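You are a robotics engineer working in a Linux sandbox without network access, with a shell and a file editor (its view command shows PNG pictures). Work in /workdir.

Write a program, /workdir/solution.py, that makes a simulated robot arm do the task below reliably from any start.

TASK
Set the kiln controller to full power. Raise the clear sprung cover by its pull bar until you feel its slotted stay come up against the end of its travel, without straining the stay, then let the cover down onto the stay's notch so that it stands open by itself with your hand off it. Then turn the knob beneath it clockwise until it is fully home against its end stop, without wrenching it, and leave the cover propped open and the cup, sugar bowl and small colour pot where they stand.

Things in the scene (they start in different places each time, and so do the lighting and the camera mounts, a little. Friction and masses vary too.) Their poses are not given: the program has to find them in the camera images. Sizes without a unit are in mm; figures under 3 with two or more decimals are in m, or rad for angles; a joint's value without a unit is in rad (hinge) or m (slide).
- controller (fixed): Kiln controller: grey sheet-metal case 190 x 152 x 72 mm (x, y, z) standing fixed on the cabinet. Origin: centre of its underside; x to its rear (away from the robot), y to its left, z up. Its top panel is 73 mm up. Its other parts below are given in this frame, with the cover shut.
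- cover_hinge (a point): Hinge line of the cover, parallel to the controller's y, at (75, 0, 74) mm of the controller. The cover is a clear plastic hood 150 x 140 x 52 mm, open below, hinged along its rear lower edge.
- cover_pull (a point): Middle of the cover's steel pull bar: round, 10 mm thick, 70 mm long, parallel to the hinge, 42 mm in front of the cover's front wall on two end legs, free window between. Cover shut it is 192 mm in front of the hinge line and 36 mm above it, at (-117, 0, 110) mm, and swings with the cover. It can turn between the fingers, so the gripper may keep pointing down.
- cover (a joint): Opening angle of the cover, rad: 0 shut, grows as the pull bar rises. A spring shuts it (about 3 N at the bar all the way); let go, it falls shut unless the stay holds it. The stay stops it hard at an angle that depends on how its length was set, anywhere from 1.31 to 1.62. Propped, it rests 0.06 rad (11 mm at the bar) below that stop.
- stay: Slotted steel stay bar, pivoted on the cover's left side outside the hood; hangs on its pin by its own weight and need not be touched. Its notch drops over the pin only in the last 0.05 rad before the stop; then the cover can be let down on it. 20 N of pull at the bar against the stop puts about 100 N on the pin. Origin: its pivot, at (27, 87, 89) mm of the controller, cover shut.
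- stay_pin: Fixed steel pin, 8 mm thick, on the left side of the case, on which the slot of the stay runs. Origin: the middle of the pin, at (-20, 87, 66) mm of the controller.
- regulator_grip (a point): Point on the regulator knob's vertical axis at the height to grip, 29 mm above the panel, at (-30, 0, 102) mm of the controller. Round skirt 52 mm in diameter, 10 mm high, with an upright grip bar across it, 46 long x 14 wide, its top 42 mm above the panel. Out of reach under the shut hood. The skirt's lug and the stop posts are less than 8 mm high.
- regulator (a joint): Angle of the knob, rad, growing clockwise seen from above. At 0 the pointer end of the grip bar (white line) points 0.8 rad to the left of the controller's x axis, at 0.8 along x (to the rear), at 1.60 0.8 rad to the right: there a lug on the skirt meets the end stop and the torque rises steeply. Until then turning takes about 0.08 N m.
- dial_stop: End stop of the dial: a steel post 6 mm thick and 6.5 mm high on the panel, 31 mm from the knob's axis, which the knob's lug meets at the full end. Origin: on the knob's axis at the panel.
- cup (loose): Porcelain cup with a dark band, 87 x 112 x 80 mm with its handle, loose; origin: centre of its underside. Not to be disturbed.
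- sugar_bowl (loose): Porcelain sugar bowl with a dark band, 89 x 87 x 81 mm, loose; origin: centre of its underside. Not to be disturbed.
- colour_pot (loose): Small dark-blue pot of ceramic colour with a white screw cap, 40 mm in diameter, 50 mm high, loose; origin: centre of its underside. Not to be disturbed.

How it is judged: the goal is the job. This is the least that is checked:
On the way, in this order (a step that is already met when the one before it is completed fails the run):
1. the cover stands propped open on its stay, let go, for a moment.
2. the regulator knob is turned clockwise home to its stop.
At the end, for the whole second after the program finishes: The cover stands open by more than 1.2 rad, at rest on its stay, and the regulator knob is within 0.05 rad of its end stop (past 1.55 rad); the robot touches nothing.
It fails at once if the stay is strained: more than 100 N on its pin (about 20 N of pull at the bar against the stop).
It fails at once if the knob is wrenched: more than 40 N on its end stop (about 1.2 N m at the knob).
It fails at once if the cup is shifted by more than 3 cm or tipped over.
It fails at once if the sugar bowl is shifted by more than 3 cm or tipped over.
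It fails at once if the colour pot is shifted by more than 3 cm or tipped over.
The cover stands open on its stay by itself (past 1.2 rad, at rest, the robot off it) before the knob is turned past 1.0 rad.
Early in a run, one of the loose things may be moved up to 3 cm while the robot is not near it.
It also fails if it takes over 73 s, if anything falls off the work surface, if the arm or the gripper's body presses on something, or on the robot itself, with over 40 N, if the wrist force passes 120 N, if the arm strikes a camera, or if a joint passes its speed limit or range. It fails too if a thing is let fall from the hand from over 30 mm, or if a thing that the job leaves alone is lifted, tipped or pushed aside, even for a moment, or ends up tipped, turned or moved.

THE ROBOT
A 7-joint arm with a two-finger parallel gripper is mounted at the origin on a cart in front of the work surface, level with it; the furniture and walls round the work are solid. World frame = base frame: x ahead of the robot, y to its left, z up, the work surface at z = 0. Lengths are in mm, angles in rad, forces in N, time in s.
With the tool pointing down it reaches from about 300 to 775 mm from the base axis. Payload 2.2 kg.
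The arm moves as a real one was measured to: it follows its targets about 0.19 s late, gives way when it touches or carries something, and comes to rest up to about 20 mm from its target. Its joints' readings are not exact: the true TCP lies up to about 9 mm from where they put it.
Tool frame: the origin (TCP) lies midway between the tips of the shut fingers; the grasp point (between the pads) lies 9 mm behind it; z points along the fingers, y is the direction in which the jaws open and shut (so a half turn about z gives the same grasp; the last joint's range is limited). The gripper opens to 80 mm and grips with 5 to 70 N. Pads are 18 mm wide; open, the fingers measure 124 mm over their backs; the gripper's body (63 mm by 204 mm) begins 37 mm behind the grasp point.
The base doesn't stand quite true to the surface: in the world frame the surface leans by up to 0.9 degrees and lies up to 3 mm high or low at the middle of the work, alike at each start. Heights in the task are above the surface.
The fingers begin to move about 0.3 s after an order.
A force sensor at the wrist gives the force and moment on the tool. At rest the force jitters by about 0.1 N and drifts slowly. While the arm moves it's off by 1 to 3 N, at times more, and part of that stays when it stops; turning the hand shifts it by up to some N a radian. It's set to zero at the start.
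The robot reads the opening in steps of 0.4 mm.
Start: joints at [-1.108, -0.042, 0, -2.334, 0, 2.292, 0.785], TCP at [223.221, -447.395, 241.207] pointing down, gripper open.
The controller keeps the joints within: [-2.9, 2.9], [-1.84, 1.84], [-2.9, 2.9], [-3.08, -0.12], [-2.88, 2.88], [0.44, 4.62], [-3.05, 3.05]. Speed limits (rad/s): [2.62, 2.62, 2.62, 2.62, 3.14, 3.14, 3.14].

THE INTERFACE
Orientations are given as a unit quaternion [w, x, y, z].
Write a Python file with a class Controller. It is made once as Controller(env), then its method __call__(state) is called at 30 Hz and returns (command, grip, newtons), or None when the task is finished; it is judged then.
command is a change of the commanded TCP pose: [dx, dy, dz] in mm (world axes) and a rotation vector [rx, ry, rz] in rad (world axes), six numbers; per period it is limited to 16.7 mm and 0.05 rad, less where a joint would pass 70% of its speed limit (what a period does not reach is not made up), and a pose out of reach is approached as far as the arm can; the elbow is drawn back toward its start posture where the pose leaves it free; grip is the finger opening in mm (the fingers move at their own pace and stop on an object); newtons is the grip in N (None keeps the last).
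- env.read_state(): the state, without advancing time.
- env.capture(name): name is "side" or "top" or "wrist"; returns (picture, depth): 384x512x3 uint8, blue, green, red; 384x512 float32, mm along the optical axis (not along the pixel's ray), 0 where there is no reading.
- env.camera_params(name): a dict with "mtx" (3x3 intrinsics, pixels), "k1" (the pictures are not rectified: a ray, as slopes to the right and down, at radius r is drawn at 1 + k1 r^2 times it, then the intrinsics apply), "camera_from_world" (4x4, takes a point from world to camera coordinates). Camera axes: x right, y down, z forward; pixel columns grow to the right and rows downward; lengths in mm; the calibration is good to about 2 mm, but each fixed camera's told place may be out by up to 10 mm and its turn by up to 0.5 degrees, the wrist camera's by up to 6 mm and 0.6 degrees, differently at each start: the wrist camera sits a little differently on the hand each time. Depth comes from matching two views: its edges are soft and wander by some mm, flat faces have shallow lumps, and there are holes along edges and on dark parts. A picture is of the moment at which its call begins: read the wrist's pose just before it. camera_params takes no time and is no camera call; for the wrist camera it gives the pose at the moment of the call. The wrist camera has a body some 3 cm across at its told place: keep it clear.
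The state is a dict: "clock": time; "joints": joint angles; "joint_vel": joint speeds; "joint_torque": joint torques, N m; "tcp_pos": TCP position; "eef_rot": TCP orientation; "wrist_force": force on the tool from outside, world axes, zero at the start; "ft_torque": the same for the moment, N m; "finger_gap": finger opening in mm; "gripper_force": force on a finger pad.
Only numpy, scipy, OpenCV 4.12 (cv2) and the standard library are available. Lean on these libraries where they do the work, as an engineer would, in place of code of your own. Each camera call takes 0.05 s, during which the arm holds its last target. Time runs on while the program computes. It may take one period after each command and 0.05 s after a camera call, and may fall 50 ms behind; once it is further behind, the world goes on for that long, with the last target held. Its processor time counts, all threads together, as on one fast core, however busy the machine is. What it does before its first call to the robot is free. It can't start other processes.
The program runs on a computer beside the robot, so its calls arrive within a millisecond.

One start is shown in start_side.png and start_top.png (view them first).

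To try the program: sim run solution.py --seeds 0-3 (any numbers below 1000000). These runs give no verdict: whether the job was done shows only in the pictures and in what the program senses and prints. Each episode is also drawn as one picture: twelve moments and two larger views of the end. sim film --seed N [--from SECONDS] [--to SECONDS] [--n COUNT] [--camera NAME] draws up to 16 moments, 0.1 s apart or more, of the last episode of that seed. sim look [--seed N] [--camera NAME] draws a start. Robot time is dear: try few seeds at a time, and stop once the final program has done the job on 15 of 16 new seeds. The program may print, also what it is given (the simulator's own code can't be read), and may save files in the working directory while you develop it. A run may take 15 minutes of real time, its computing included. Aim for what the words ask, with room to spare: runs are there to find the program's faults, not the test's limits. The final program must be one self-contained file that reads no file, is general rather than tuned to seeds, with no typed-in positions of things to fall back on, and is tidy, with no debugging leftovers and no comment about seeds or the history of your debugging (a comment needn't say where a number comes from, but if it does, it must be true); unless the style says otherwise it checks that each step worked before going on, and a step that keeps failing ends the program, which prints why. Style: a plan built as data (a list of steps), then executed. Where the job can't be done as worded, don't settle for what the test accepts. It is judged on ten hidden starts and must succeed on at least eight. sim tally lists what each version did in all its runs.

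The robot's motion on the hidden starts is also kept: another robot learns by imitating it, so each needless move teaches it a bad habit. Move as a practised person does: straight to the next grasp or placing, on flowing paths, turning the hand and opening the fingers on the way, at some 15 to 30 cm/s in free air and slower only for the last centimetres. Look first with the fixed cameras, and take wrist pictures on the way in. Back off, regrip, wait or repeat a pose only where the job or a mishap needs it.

View /workdir/start_side.png

View /workdir/start_top.png

```bash
cd /workdir; ls -la; sim --help; sim run --help; sim look --help; sim film --help; python3 -c "import numpy, scipy, cv2; print(numpy.__version__, scipy.__version__, cv2.__version__)"; nproc; python3 -c "import matplotlib"
```

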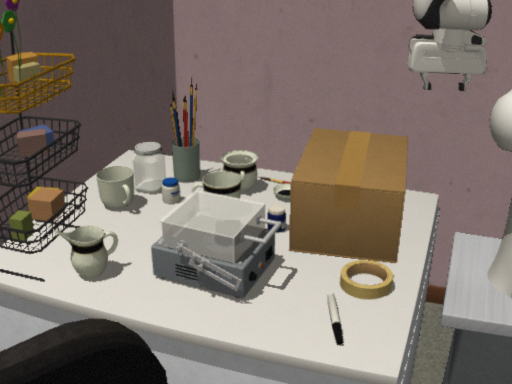

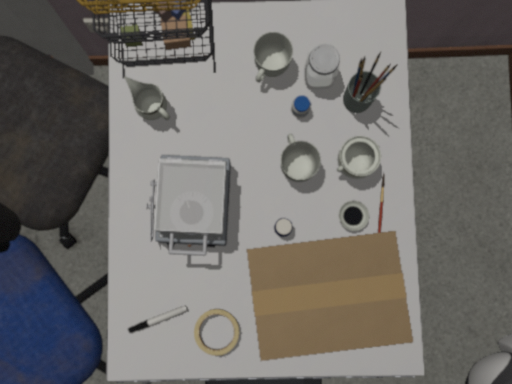

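```text
total 536
drwxr-xr-x  3 agent agent   4096 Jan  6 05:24 .
drwxr-xr-x 23 root  root    4096 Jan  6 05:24 ..
drwxr-xr-x  2 agent agent   4096 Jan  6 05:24 pics
-rw-r--r--  1 agent agent 301947 Jan  1  1970 start_side.png
-rw-r--r--  1 agent agent 230860 Jan  1  1970 start_top.png
usage: sim [-h] {run,look,film,tally} ...

positional arguments:
  {run,look,film,tally}

options:
  -h, --help            show this help message and exit
usage: sim run [-h] [--seeds SEEDS] [--film] program

positional arguments:
  program

options:
  -h, --help     show this help message and exit
  --seeds SEEDS
  --film
usage: sim look [-h] [--seed SEED] [--camera CAMERA]

options:
  -h, --help       show this help message and exit
  --seed SEED
  --camera CAMERA
usage: sim film [-h] [--seed SEED] [--from START] [--to STOP] [--n N]
                [--camera CAMERA]

options:
  -h, --help       show this help message and exit
  --seed SEED
  --from START
  --to STOP
  --n N
  --camera CAMERA
2.3.5 1.16.1 4.12.0
4
Traceback (most recent call last):
  File "<string>", line 1, in <module>
    import matplotlib
ModuleNotFoundError: No module named 'matplotlib'
```

```bash
cd /workdir; mkdir -p d; cat > probe.py <<'E'
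import numpy as np, pickle, os, time
class Controller:
    def __init__(s, env):
        s.env=env
        D={'state':env.read_state()}
        for n in ('side','top','wrist'):
            D[n]=(env.camera_params(n),)+tuple(env.capture(n))
        k=len([f for f in os.listdir('/workdir/d') if f.startswith('s')])
        pickle.dump(D,open(f'/workdir/d/s{k}.pkl','wb'))
        if k==0:
            print(D['state']); 
            for n in ('side','top','wrist'): print(n,D[n][0])
    def __call__(s,st): return None
E
time sim run probe.py --seeds 0-7; ls d pics; sim tally
```

```text
seed 0: ran (1.45 s)
  peaks (forces smoothed over 0.04 s; joint_speed as a share of its limit): {'wrist_N': 0.05, 'joint_speed': 0.0}
seed 1: ran (1.45 s)
  peaks (forces smoothed over 0.04 s; joint_speed as a share of its limit): {'wrist_N': 0.05, 'joint_speed': 0.0}
  printed:
    {'clock': 0.0, 'joints': array([-1.10809483e+00, -3.79730497e-02,  1.05413486e-04, -2.33359451e+00,
           -1.93593692e-05,  2.29245793e+00,  7.85387911e-01]), 'joint_vel': array([-2.11172006e-03,  2.73838192e-05,  2.96305556e-03,  1.77485323e-03,
            1.46861305e-03,  1.55251907e-03,  1.18358303e-03]), 'joint_torque': array([ 1.84228727e-01, -2.71357382e+01,  2.28219000e-01,  2.10573897e+01,
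            5.04343469e-01,  2.38423119e+00,  1.26174754e-02]), 'tcp_pos': array([ 223.19112852, -447.32755896,  239.59395145]), 'eef_rot': array([-8.24282693e-04,  8.50434419e-01, -5.26078698e-01, -1.35004763e-03]), 'wrist_force': array([0., 0., 0.]), 'ft_torque': array([ 0.00207437, -0.00474607,  0.00140417]), 'gripper_force': 0.0, 'finger_gap': 80.678}
    side {'mtx': array([[646.87624621,   0.        , 253.85507274],
           [  0.        , 646.87624621, 192.10408976],
           [  0.        ,   0.        ,   1.        ]]), 'k1': -0.30289387931771633, 'camera_from_world': array([[-9.48290155e-01, -3.17378907e-01,  4.05108253e-03,
             5.32515801e+02],
           [-1.50984417e-01,  4.39823197e-01, -8.85301791e-01,
             1.49735570e+02],
           [ 2.79194355e-01, -8.40134623e-01, -4.64999276e-01,
             1.23680395e+03],
           [ 0.00000000e+00,  0.00000000e+00,  0.00000000e+00,
             1.00000000e+00]])}
    top {'mtx': array([[619.3534212 ,   0.        , 245.83920148],
           [  0.        , 619.3534212 , 204.15964737],
           [  0.        ,   0.        ,   1.        ]]), 'k1': 0.10363583852543372, 'camera_from_world': array([[-1.90854438e-02, -9.99816814e-01, -1.44357542e-03,
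             4.22709225e+01],
           [-9.96312911e-01,  1.91393089e-02, -8.36317566e-02,
             5.52537025e+02],
           [ 8.36440655e-02, -1.57896361e-04, -9.96495683e-01,
             1.34793414e+03],
           [ 0.00000000e+00,  0.00000000e+00,  0.00000000e+00,
             1.00000000e+00]])}
    wrist {'mtx': array([[301.77509572,   0.        , 252.93797348],
           [  0.        , 301.77509572, 191.19408485],
           [  0.        ,   0.        ,   1.        ]]), 'k1': -0.0021436665155458957, 'camera_from_world': array([[-8.94818746e-01, -4.46429547e-01, -2.68199705e-04,
            -7.45556518e+00],
           [-4.23948846e-01,  8.49570115e-01,  3.13843904e-01,
             4.33786945e+02],
           [-1.39881338e-01,  2.80947112e-01, -9.49474556e-01,
             4.93679869e+02],
           [ 0.00000000e+00,  0.00000000e+00,  0.00000000e+00,
             1.00000000e+00]])}
seed 2: ran (1.45 s)
  peaks (forces smoothed over 0.04 s; joint_speed as a share of its limit): {'wrist_N': 0.05, 'joint_speed': 0.0}
seed 3: ran (1.45 s)
  peaks (forces smoothed over 0.04 s; joint_speed as a share of its limit): {'wrist_N': 0.05, 'joint_speed': 0.0}
seed 4: ran (1.45 s)
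  peaks (forces smoothed over 0.04 s; joint_speed as a share of its limit): {'wrist_N': 0.05, 'joint_speed': 0.0}
seed 5: ran (1.45 s)
  peaks (forces smoothed over 0.04 s; joint_speed as a share of its limit): {'wrist_N': 0.05, 'joint_speed': 0.0}
seed 6: ran (1.45 s)
  peaks (forces smoothed over 0.04 s; joint_speed as a share of its limit): {'wrist_N': 0.05, 'joint_speed': 0.0}
seed 7: ran (1.45 s)
  peaks (forces smoothed over 0.04 s; joint_speed as a share of its limit): {'wrist_N': 0.05, 'joint_speed': 0.0}
8 run
d:
s0.pkl
s1.pkl
s2.pkl
s3.pkl
s4.pkl
s5.pkl
s6.pkl
s7.pkl

pics:
version 1, probe.py: 8 runs, on seeds 0-7; peak wrist force 0 N, highest fall 0 mm, largest shift of a thing to be left alone 0 mm
The program as it stands hasn't run.

real	0m17.152s
user	0m0.065s
sys	0m0.016s
```

```bash
cd /workdir; cat > v.py <<'E'
import pickle,numpy as np,cv2
for n in ('side','top'):
    ims=[pickle.load(open(f'd/s{k}.pkl','rb'))[n][1] for k in range(8)]
    cv2.imwrite(f'd/{n}.png',np.vstack([np.hstack(ims[0:3]),np.hstack(ims[3:6]),np.hstack(ims[6:8]+[ims[0]*0])]))
def cloud(p,dep):
    v,u=np.mgrid[:384,:512]
    pts=cv2.undistortPoints(np.stack([u,v],-1).reshape(-1,1,2).astype(float),p['mtx'],np.array([p['k1'],0,0,0])).reshape(384,512,2)
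    c=np.dstack([pts*dep[...,None],dep]);T=np.linalg.inv(p['camera_from_world'])
    return c@T[:3,:3].T+T[:3,3]
rows=[]
for k in range(2):
    D=pickle.load(open(f'd/s{k}.pkl','rb'));r=[]
    for n in ('side','top','wrist'):
        w=cloud(D[n][0],D[n][2]);im=cv2.applyColorMap(np.clip((w[...,2]+20)/180*255,0,255).astype('u1'),cv2.COLORMAP_TURBO);im[D[n][2]==0]=0;r.append(im)
        print(n,np.linalg.inv(D[n][0]['camera_from_world'])[:3,3])
    rows.append(np.hstack(r));rows.append(np.hstack([D[n][1] for n in ('side','top','wrist')]))
cv2.imwrite('d/h.png',np.vstack(rows))
E
python3 v.py
```

View /workdir/d/top.png

View /workdir/d/side.png

View /workdir/d/h.png

```text
side [ 182.27854879 1142.23392469  705.51684404]
top [ 438.55983936   31.90083621 1389.48121425]
wrist [ 246.2886954  -510.55874242  332.5930859 ]
side [ 188.41618921 1139.66158994  701.2318713 ]
top [ 428.7159921    22.33657132 1422.89661737]
wrist [ 246.28227665 -510.5621554   332.59585726]
```

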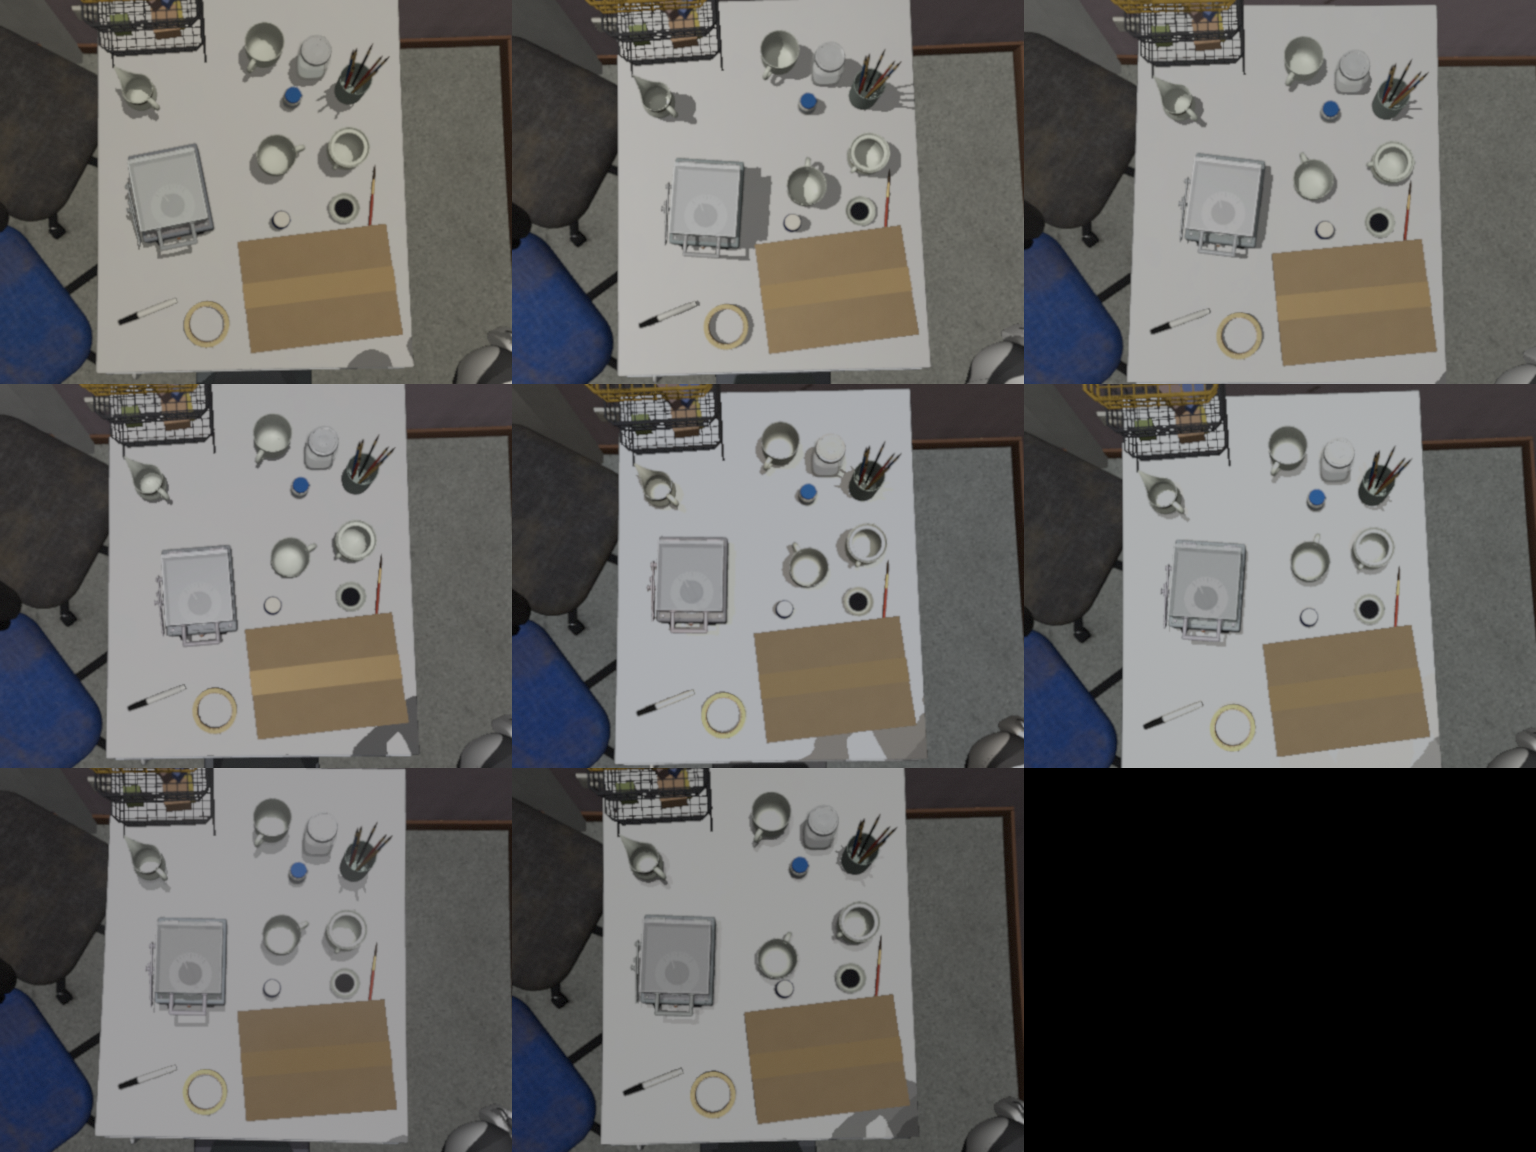

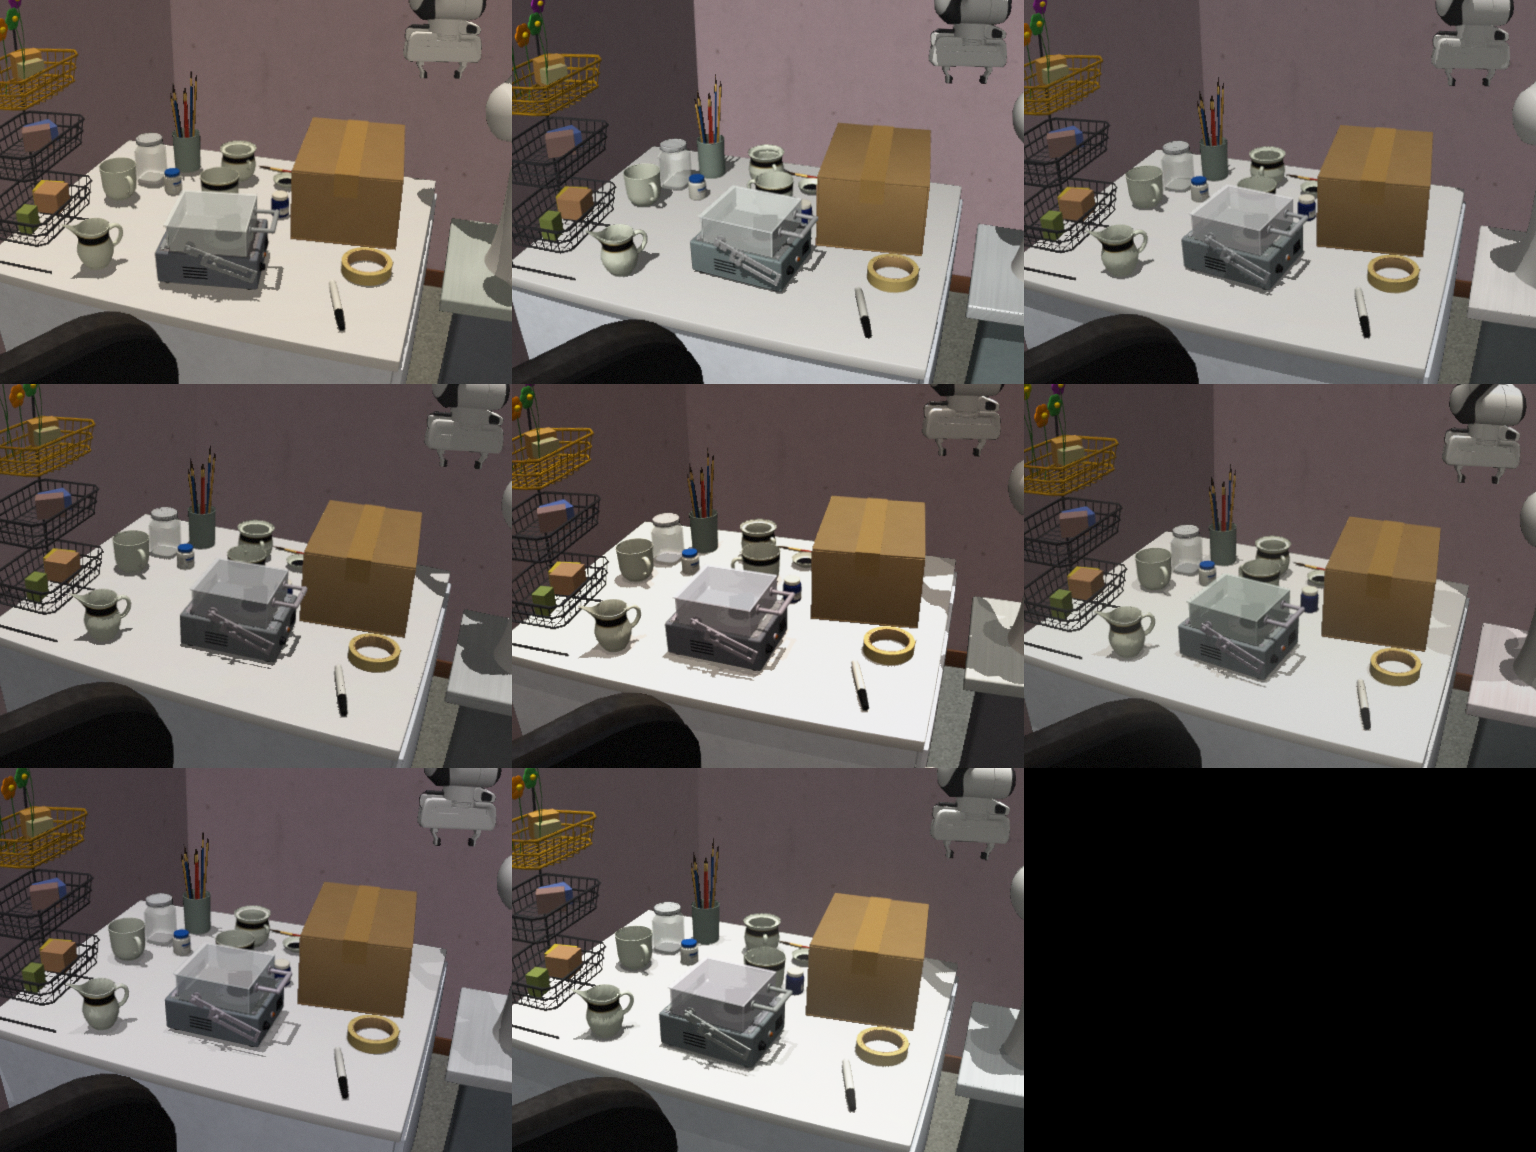

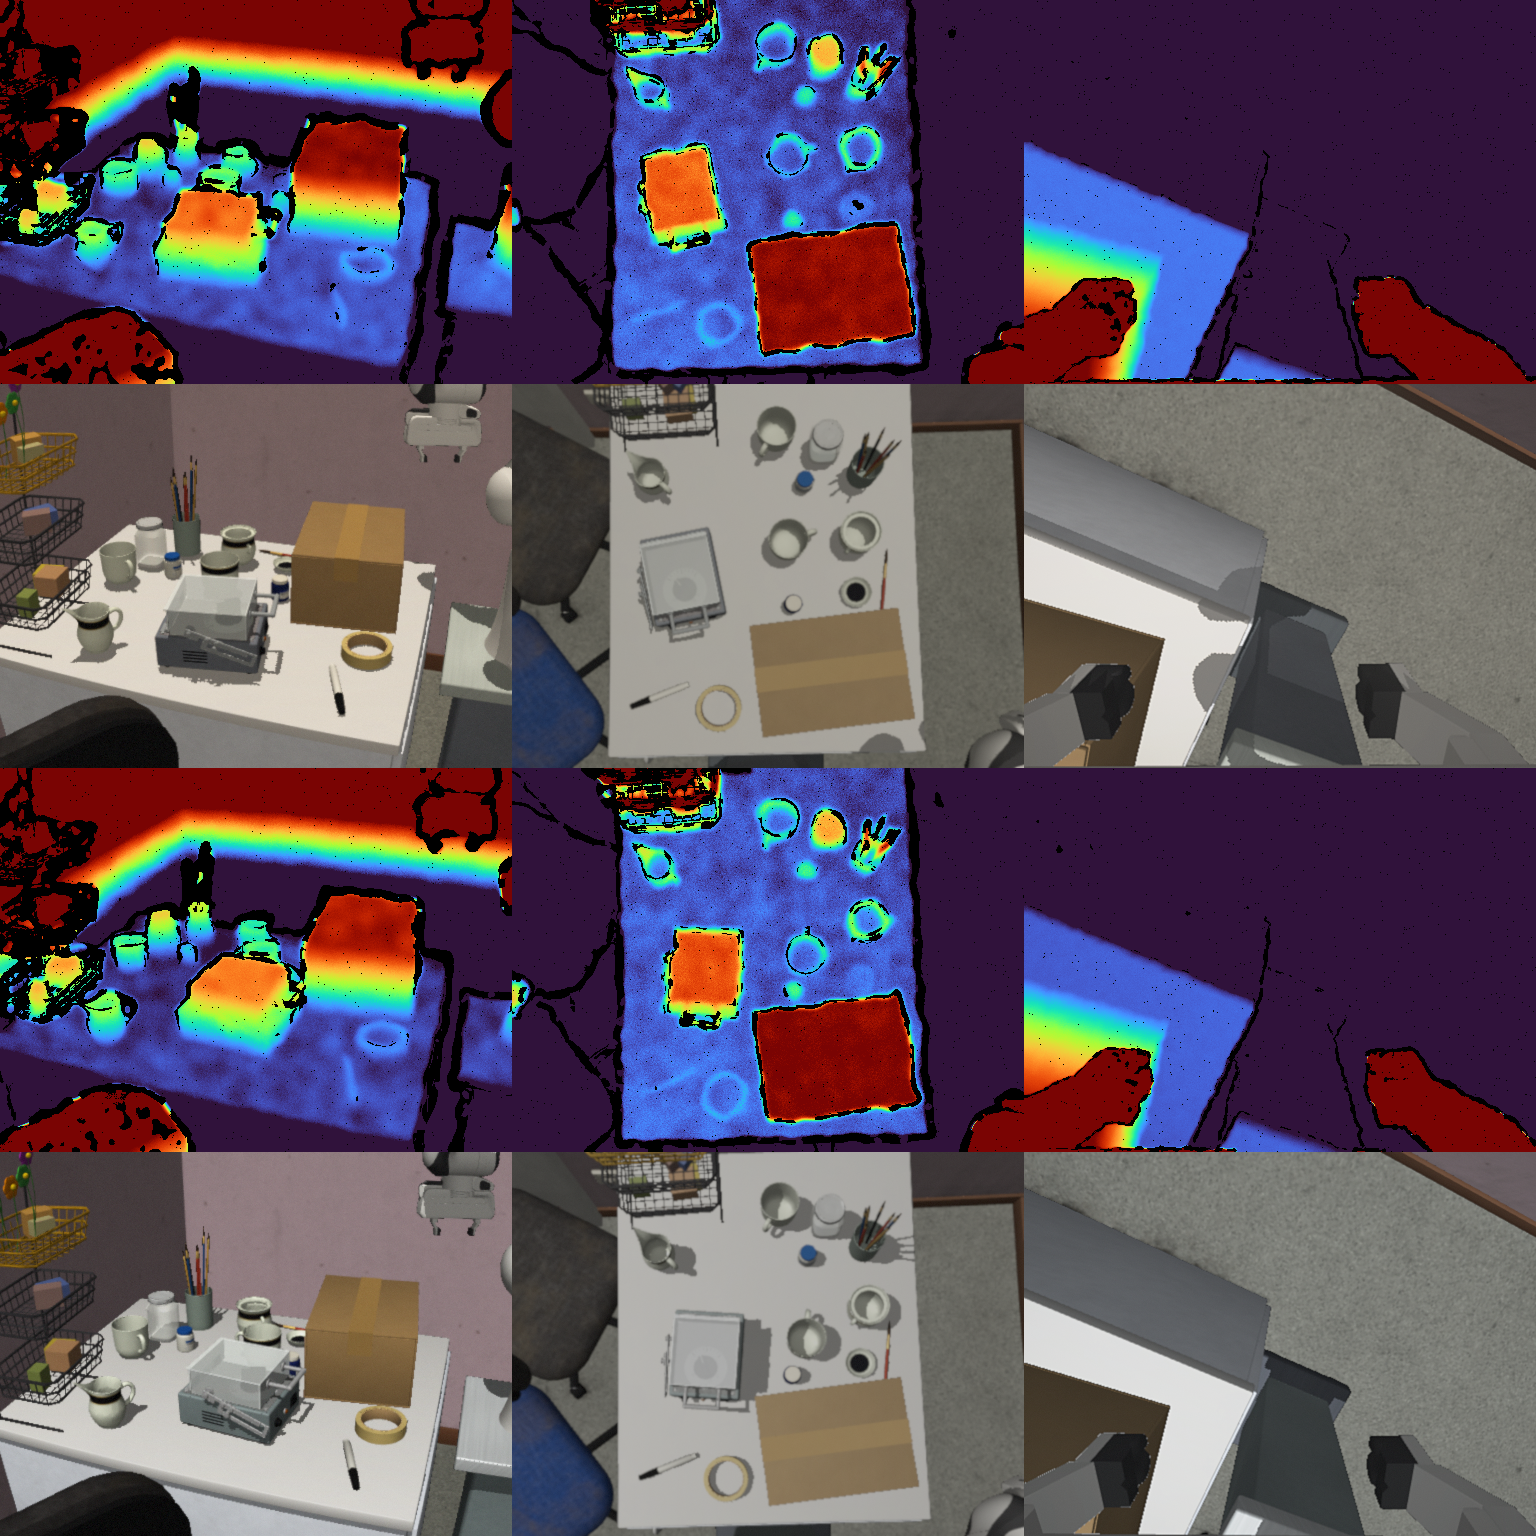

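```bash
cd /workdir; cat > common.py <<'E'
import numpy as np, cv2, pickle
from scipy.spatial.transform import Rotation as Rot
def cloud(p,dep):
    v,u=np.mgrid[:384,:512]
    pts=cv2.undistortPoints(np.stack([u,v],-1).reshape(-1,1,2).astype(float),p['mtx'],np.array([p['k1'],0,0,0])).reshape(384,512,2)
    c=np.dstack([pts*dep[...,None],dep]);T=np.linalg.inv(p['camera_from_world'])
    w=c@T[:3,:3].T+T[:3,3]; w[dep==0]=np.nan
    return w
def coarse(p,dep):
    w=cloud(p,dep);P=w[::3,::3].reshape(-1,3);P=P[np.abs(P[:,2])<25]
    c=np.array([0,0,np.median(P[:,2])])
    for tol in (15,8,5):
        A=np.c_[P[:,:2],np.ones(len(P))];k=np.abs(A@c-P[:,2])<tol
        c=np.linalg.lstsq(A[k],P[k,2],rcond=None)[0]
    h=w[...,2]-w[...,:2]@c[:2]-c[2]
    m=cv2.morphologyEx((np.abs(h-126)<12).astype('u1'),cv2.MORPH_CLOSE,np.ones((3,3)))
    m=cv2.morphologyEx(m,cv2.MORPH_OPEN,np.ones((5,5)))
    n,l,st,_=cv2.connectedComponentsWithStats(m)
    out=[]
    for i in range(1,n):
        if st[i,4]<1000: continue
        Q=w[(l==i)&np.isfinite(h)]
        out.append((cv2.minAreaRect(Q[:,:2].astype('f4')),np.median(Q[:,2])))
    return c,out
E
python3 - <<'E'
from common import *
np.set_printoptions(precision=4,suppress=True)
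for k in range(8):
    D=pickle.load(open(f'd/s{k}.pkl','rb'))
    c,o=coarse(D['top'][0],D['top'][2]);print(c,[(np.round(a[0]),np.round(a[1]),round(a[2],1),z.round()) for a,z in o])
    s=D['state'];R=Rot.from_quat(s['eef_rot'],scalar_first=True).as_matrix();T=np.linalg.inv(D['wrist'][0]['camera_from_world'])
    print(R.T@(T[:3,3]-s['tcp_pos']),R.T@T[:3,2],D['wrist'][0]['mtx'][[0,0,1],[0,2,2]])
w=cloud(D['top'][0],D['top'][2]);print(cv2.boxPoints(cv2.minAreaRect(w[230:360,225:410][np.abs(w[230:360,225:410,2]-160)<12][:,:2].astype('f4'))),np.nanmedian(w[270:320,280:360,2]))
ims=[cv2.resize(pickle.load(open(f'd/s{k}.pkl','rb'))['wrist'][1][260:384,20:180],None,fx=3,fy=3) for k in range(8)]
cv2.imwrite('d/a.png',np.vstack([np.hstack(ims[:4]),np.hstack(ims[4:])]))
E
```

View /workdir/d/a.png

```text
[-0.0145  0.0094  3.9492] [(array([579., 196.]), array([149., 135.]), 9.4, np.float64(123.0))]
[ 66.5969   7.5657 -93.2101] [-0.3108 -0.0003  0.9505] [301.7751 252.938  191.1941]
[-0.0093  0.0049  4.5742] [(array([582., 146.]), array([139., 150.]), 85.6, np.float64(127.0))]
[ 66.5853   7.6048 -93.1966] [-0.3109 -0.0003  0.9504] [301.7751 252.938  191.1941]
[-0.0135  0.0048  9.5163] [(array([598., 140.]), array([137., 153.]), 81.9, np.float64(128.0))]
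[ 66.5982   7.5625 -93.1901] [-0.3108 -0.0003  0.9505] [301.7751 252.938  191.1941]
[-0.0147 -0.0036  7.8265] [(array([565., 132.]), array([157., 132.]), 0.7, np.float64(125.0))]
[ 66.5907   7.5617 -93.1981] [-0.3108 -0.0002  0.9505] [301.7751 252.938  191.1941]
[-0.0132  0.0032 -2.8732] [(array([600., 173.]), array([138., 146.]), 88.3, np.float64(114.0))]
[ 66.6103   7.581  -93.2137] [-0.3108 -0.0003  0.9505] [301.7751 252.938  191.1941]
[-0.0163  0.0045 -0.8472] [(array([603., 158.]), array([139., 150.]), 82.5, np.float64(114.0))]
[ 66.5846   7.578  -93.1905] [-0.3109 -0.0003  0.9505] [301.7751 252.938  191.1941]
[-0.0097  0.0003 10.3086] [(array([586., 142.]), array([157., 134.]), 1.8, np.float64(132.0))]
[ 66.5906   7.5477 -93.182 ] [-0.3109 -0.0003  0.9504] [301.7751 252.938  191.1941]
[-0.0035  0.0043 -8.2612] [(array([595., 178.]), array([138., 155.]), 87.4, np.float64(117.0))]
[ 66.611    7.5551 -93.2362] [-0.3108 -0.0003  0.9505] [301.7751 252.938  191.1941]
[[ 258.8886    9.7575]
 [ 293.5544 -281.0121]
 [ 502.7554 -256.071 ]
 [ 468.0896   34.6986]] 150.62283066718373
```

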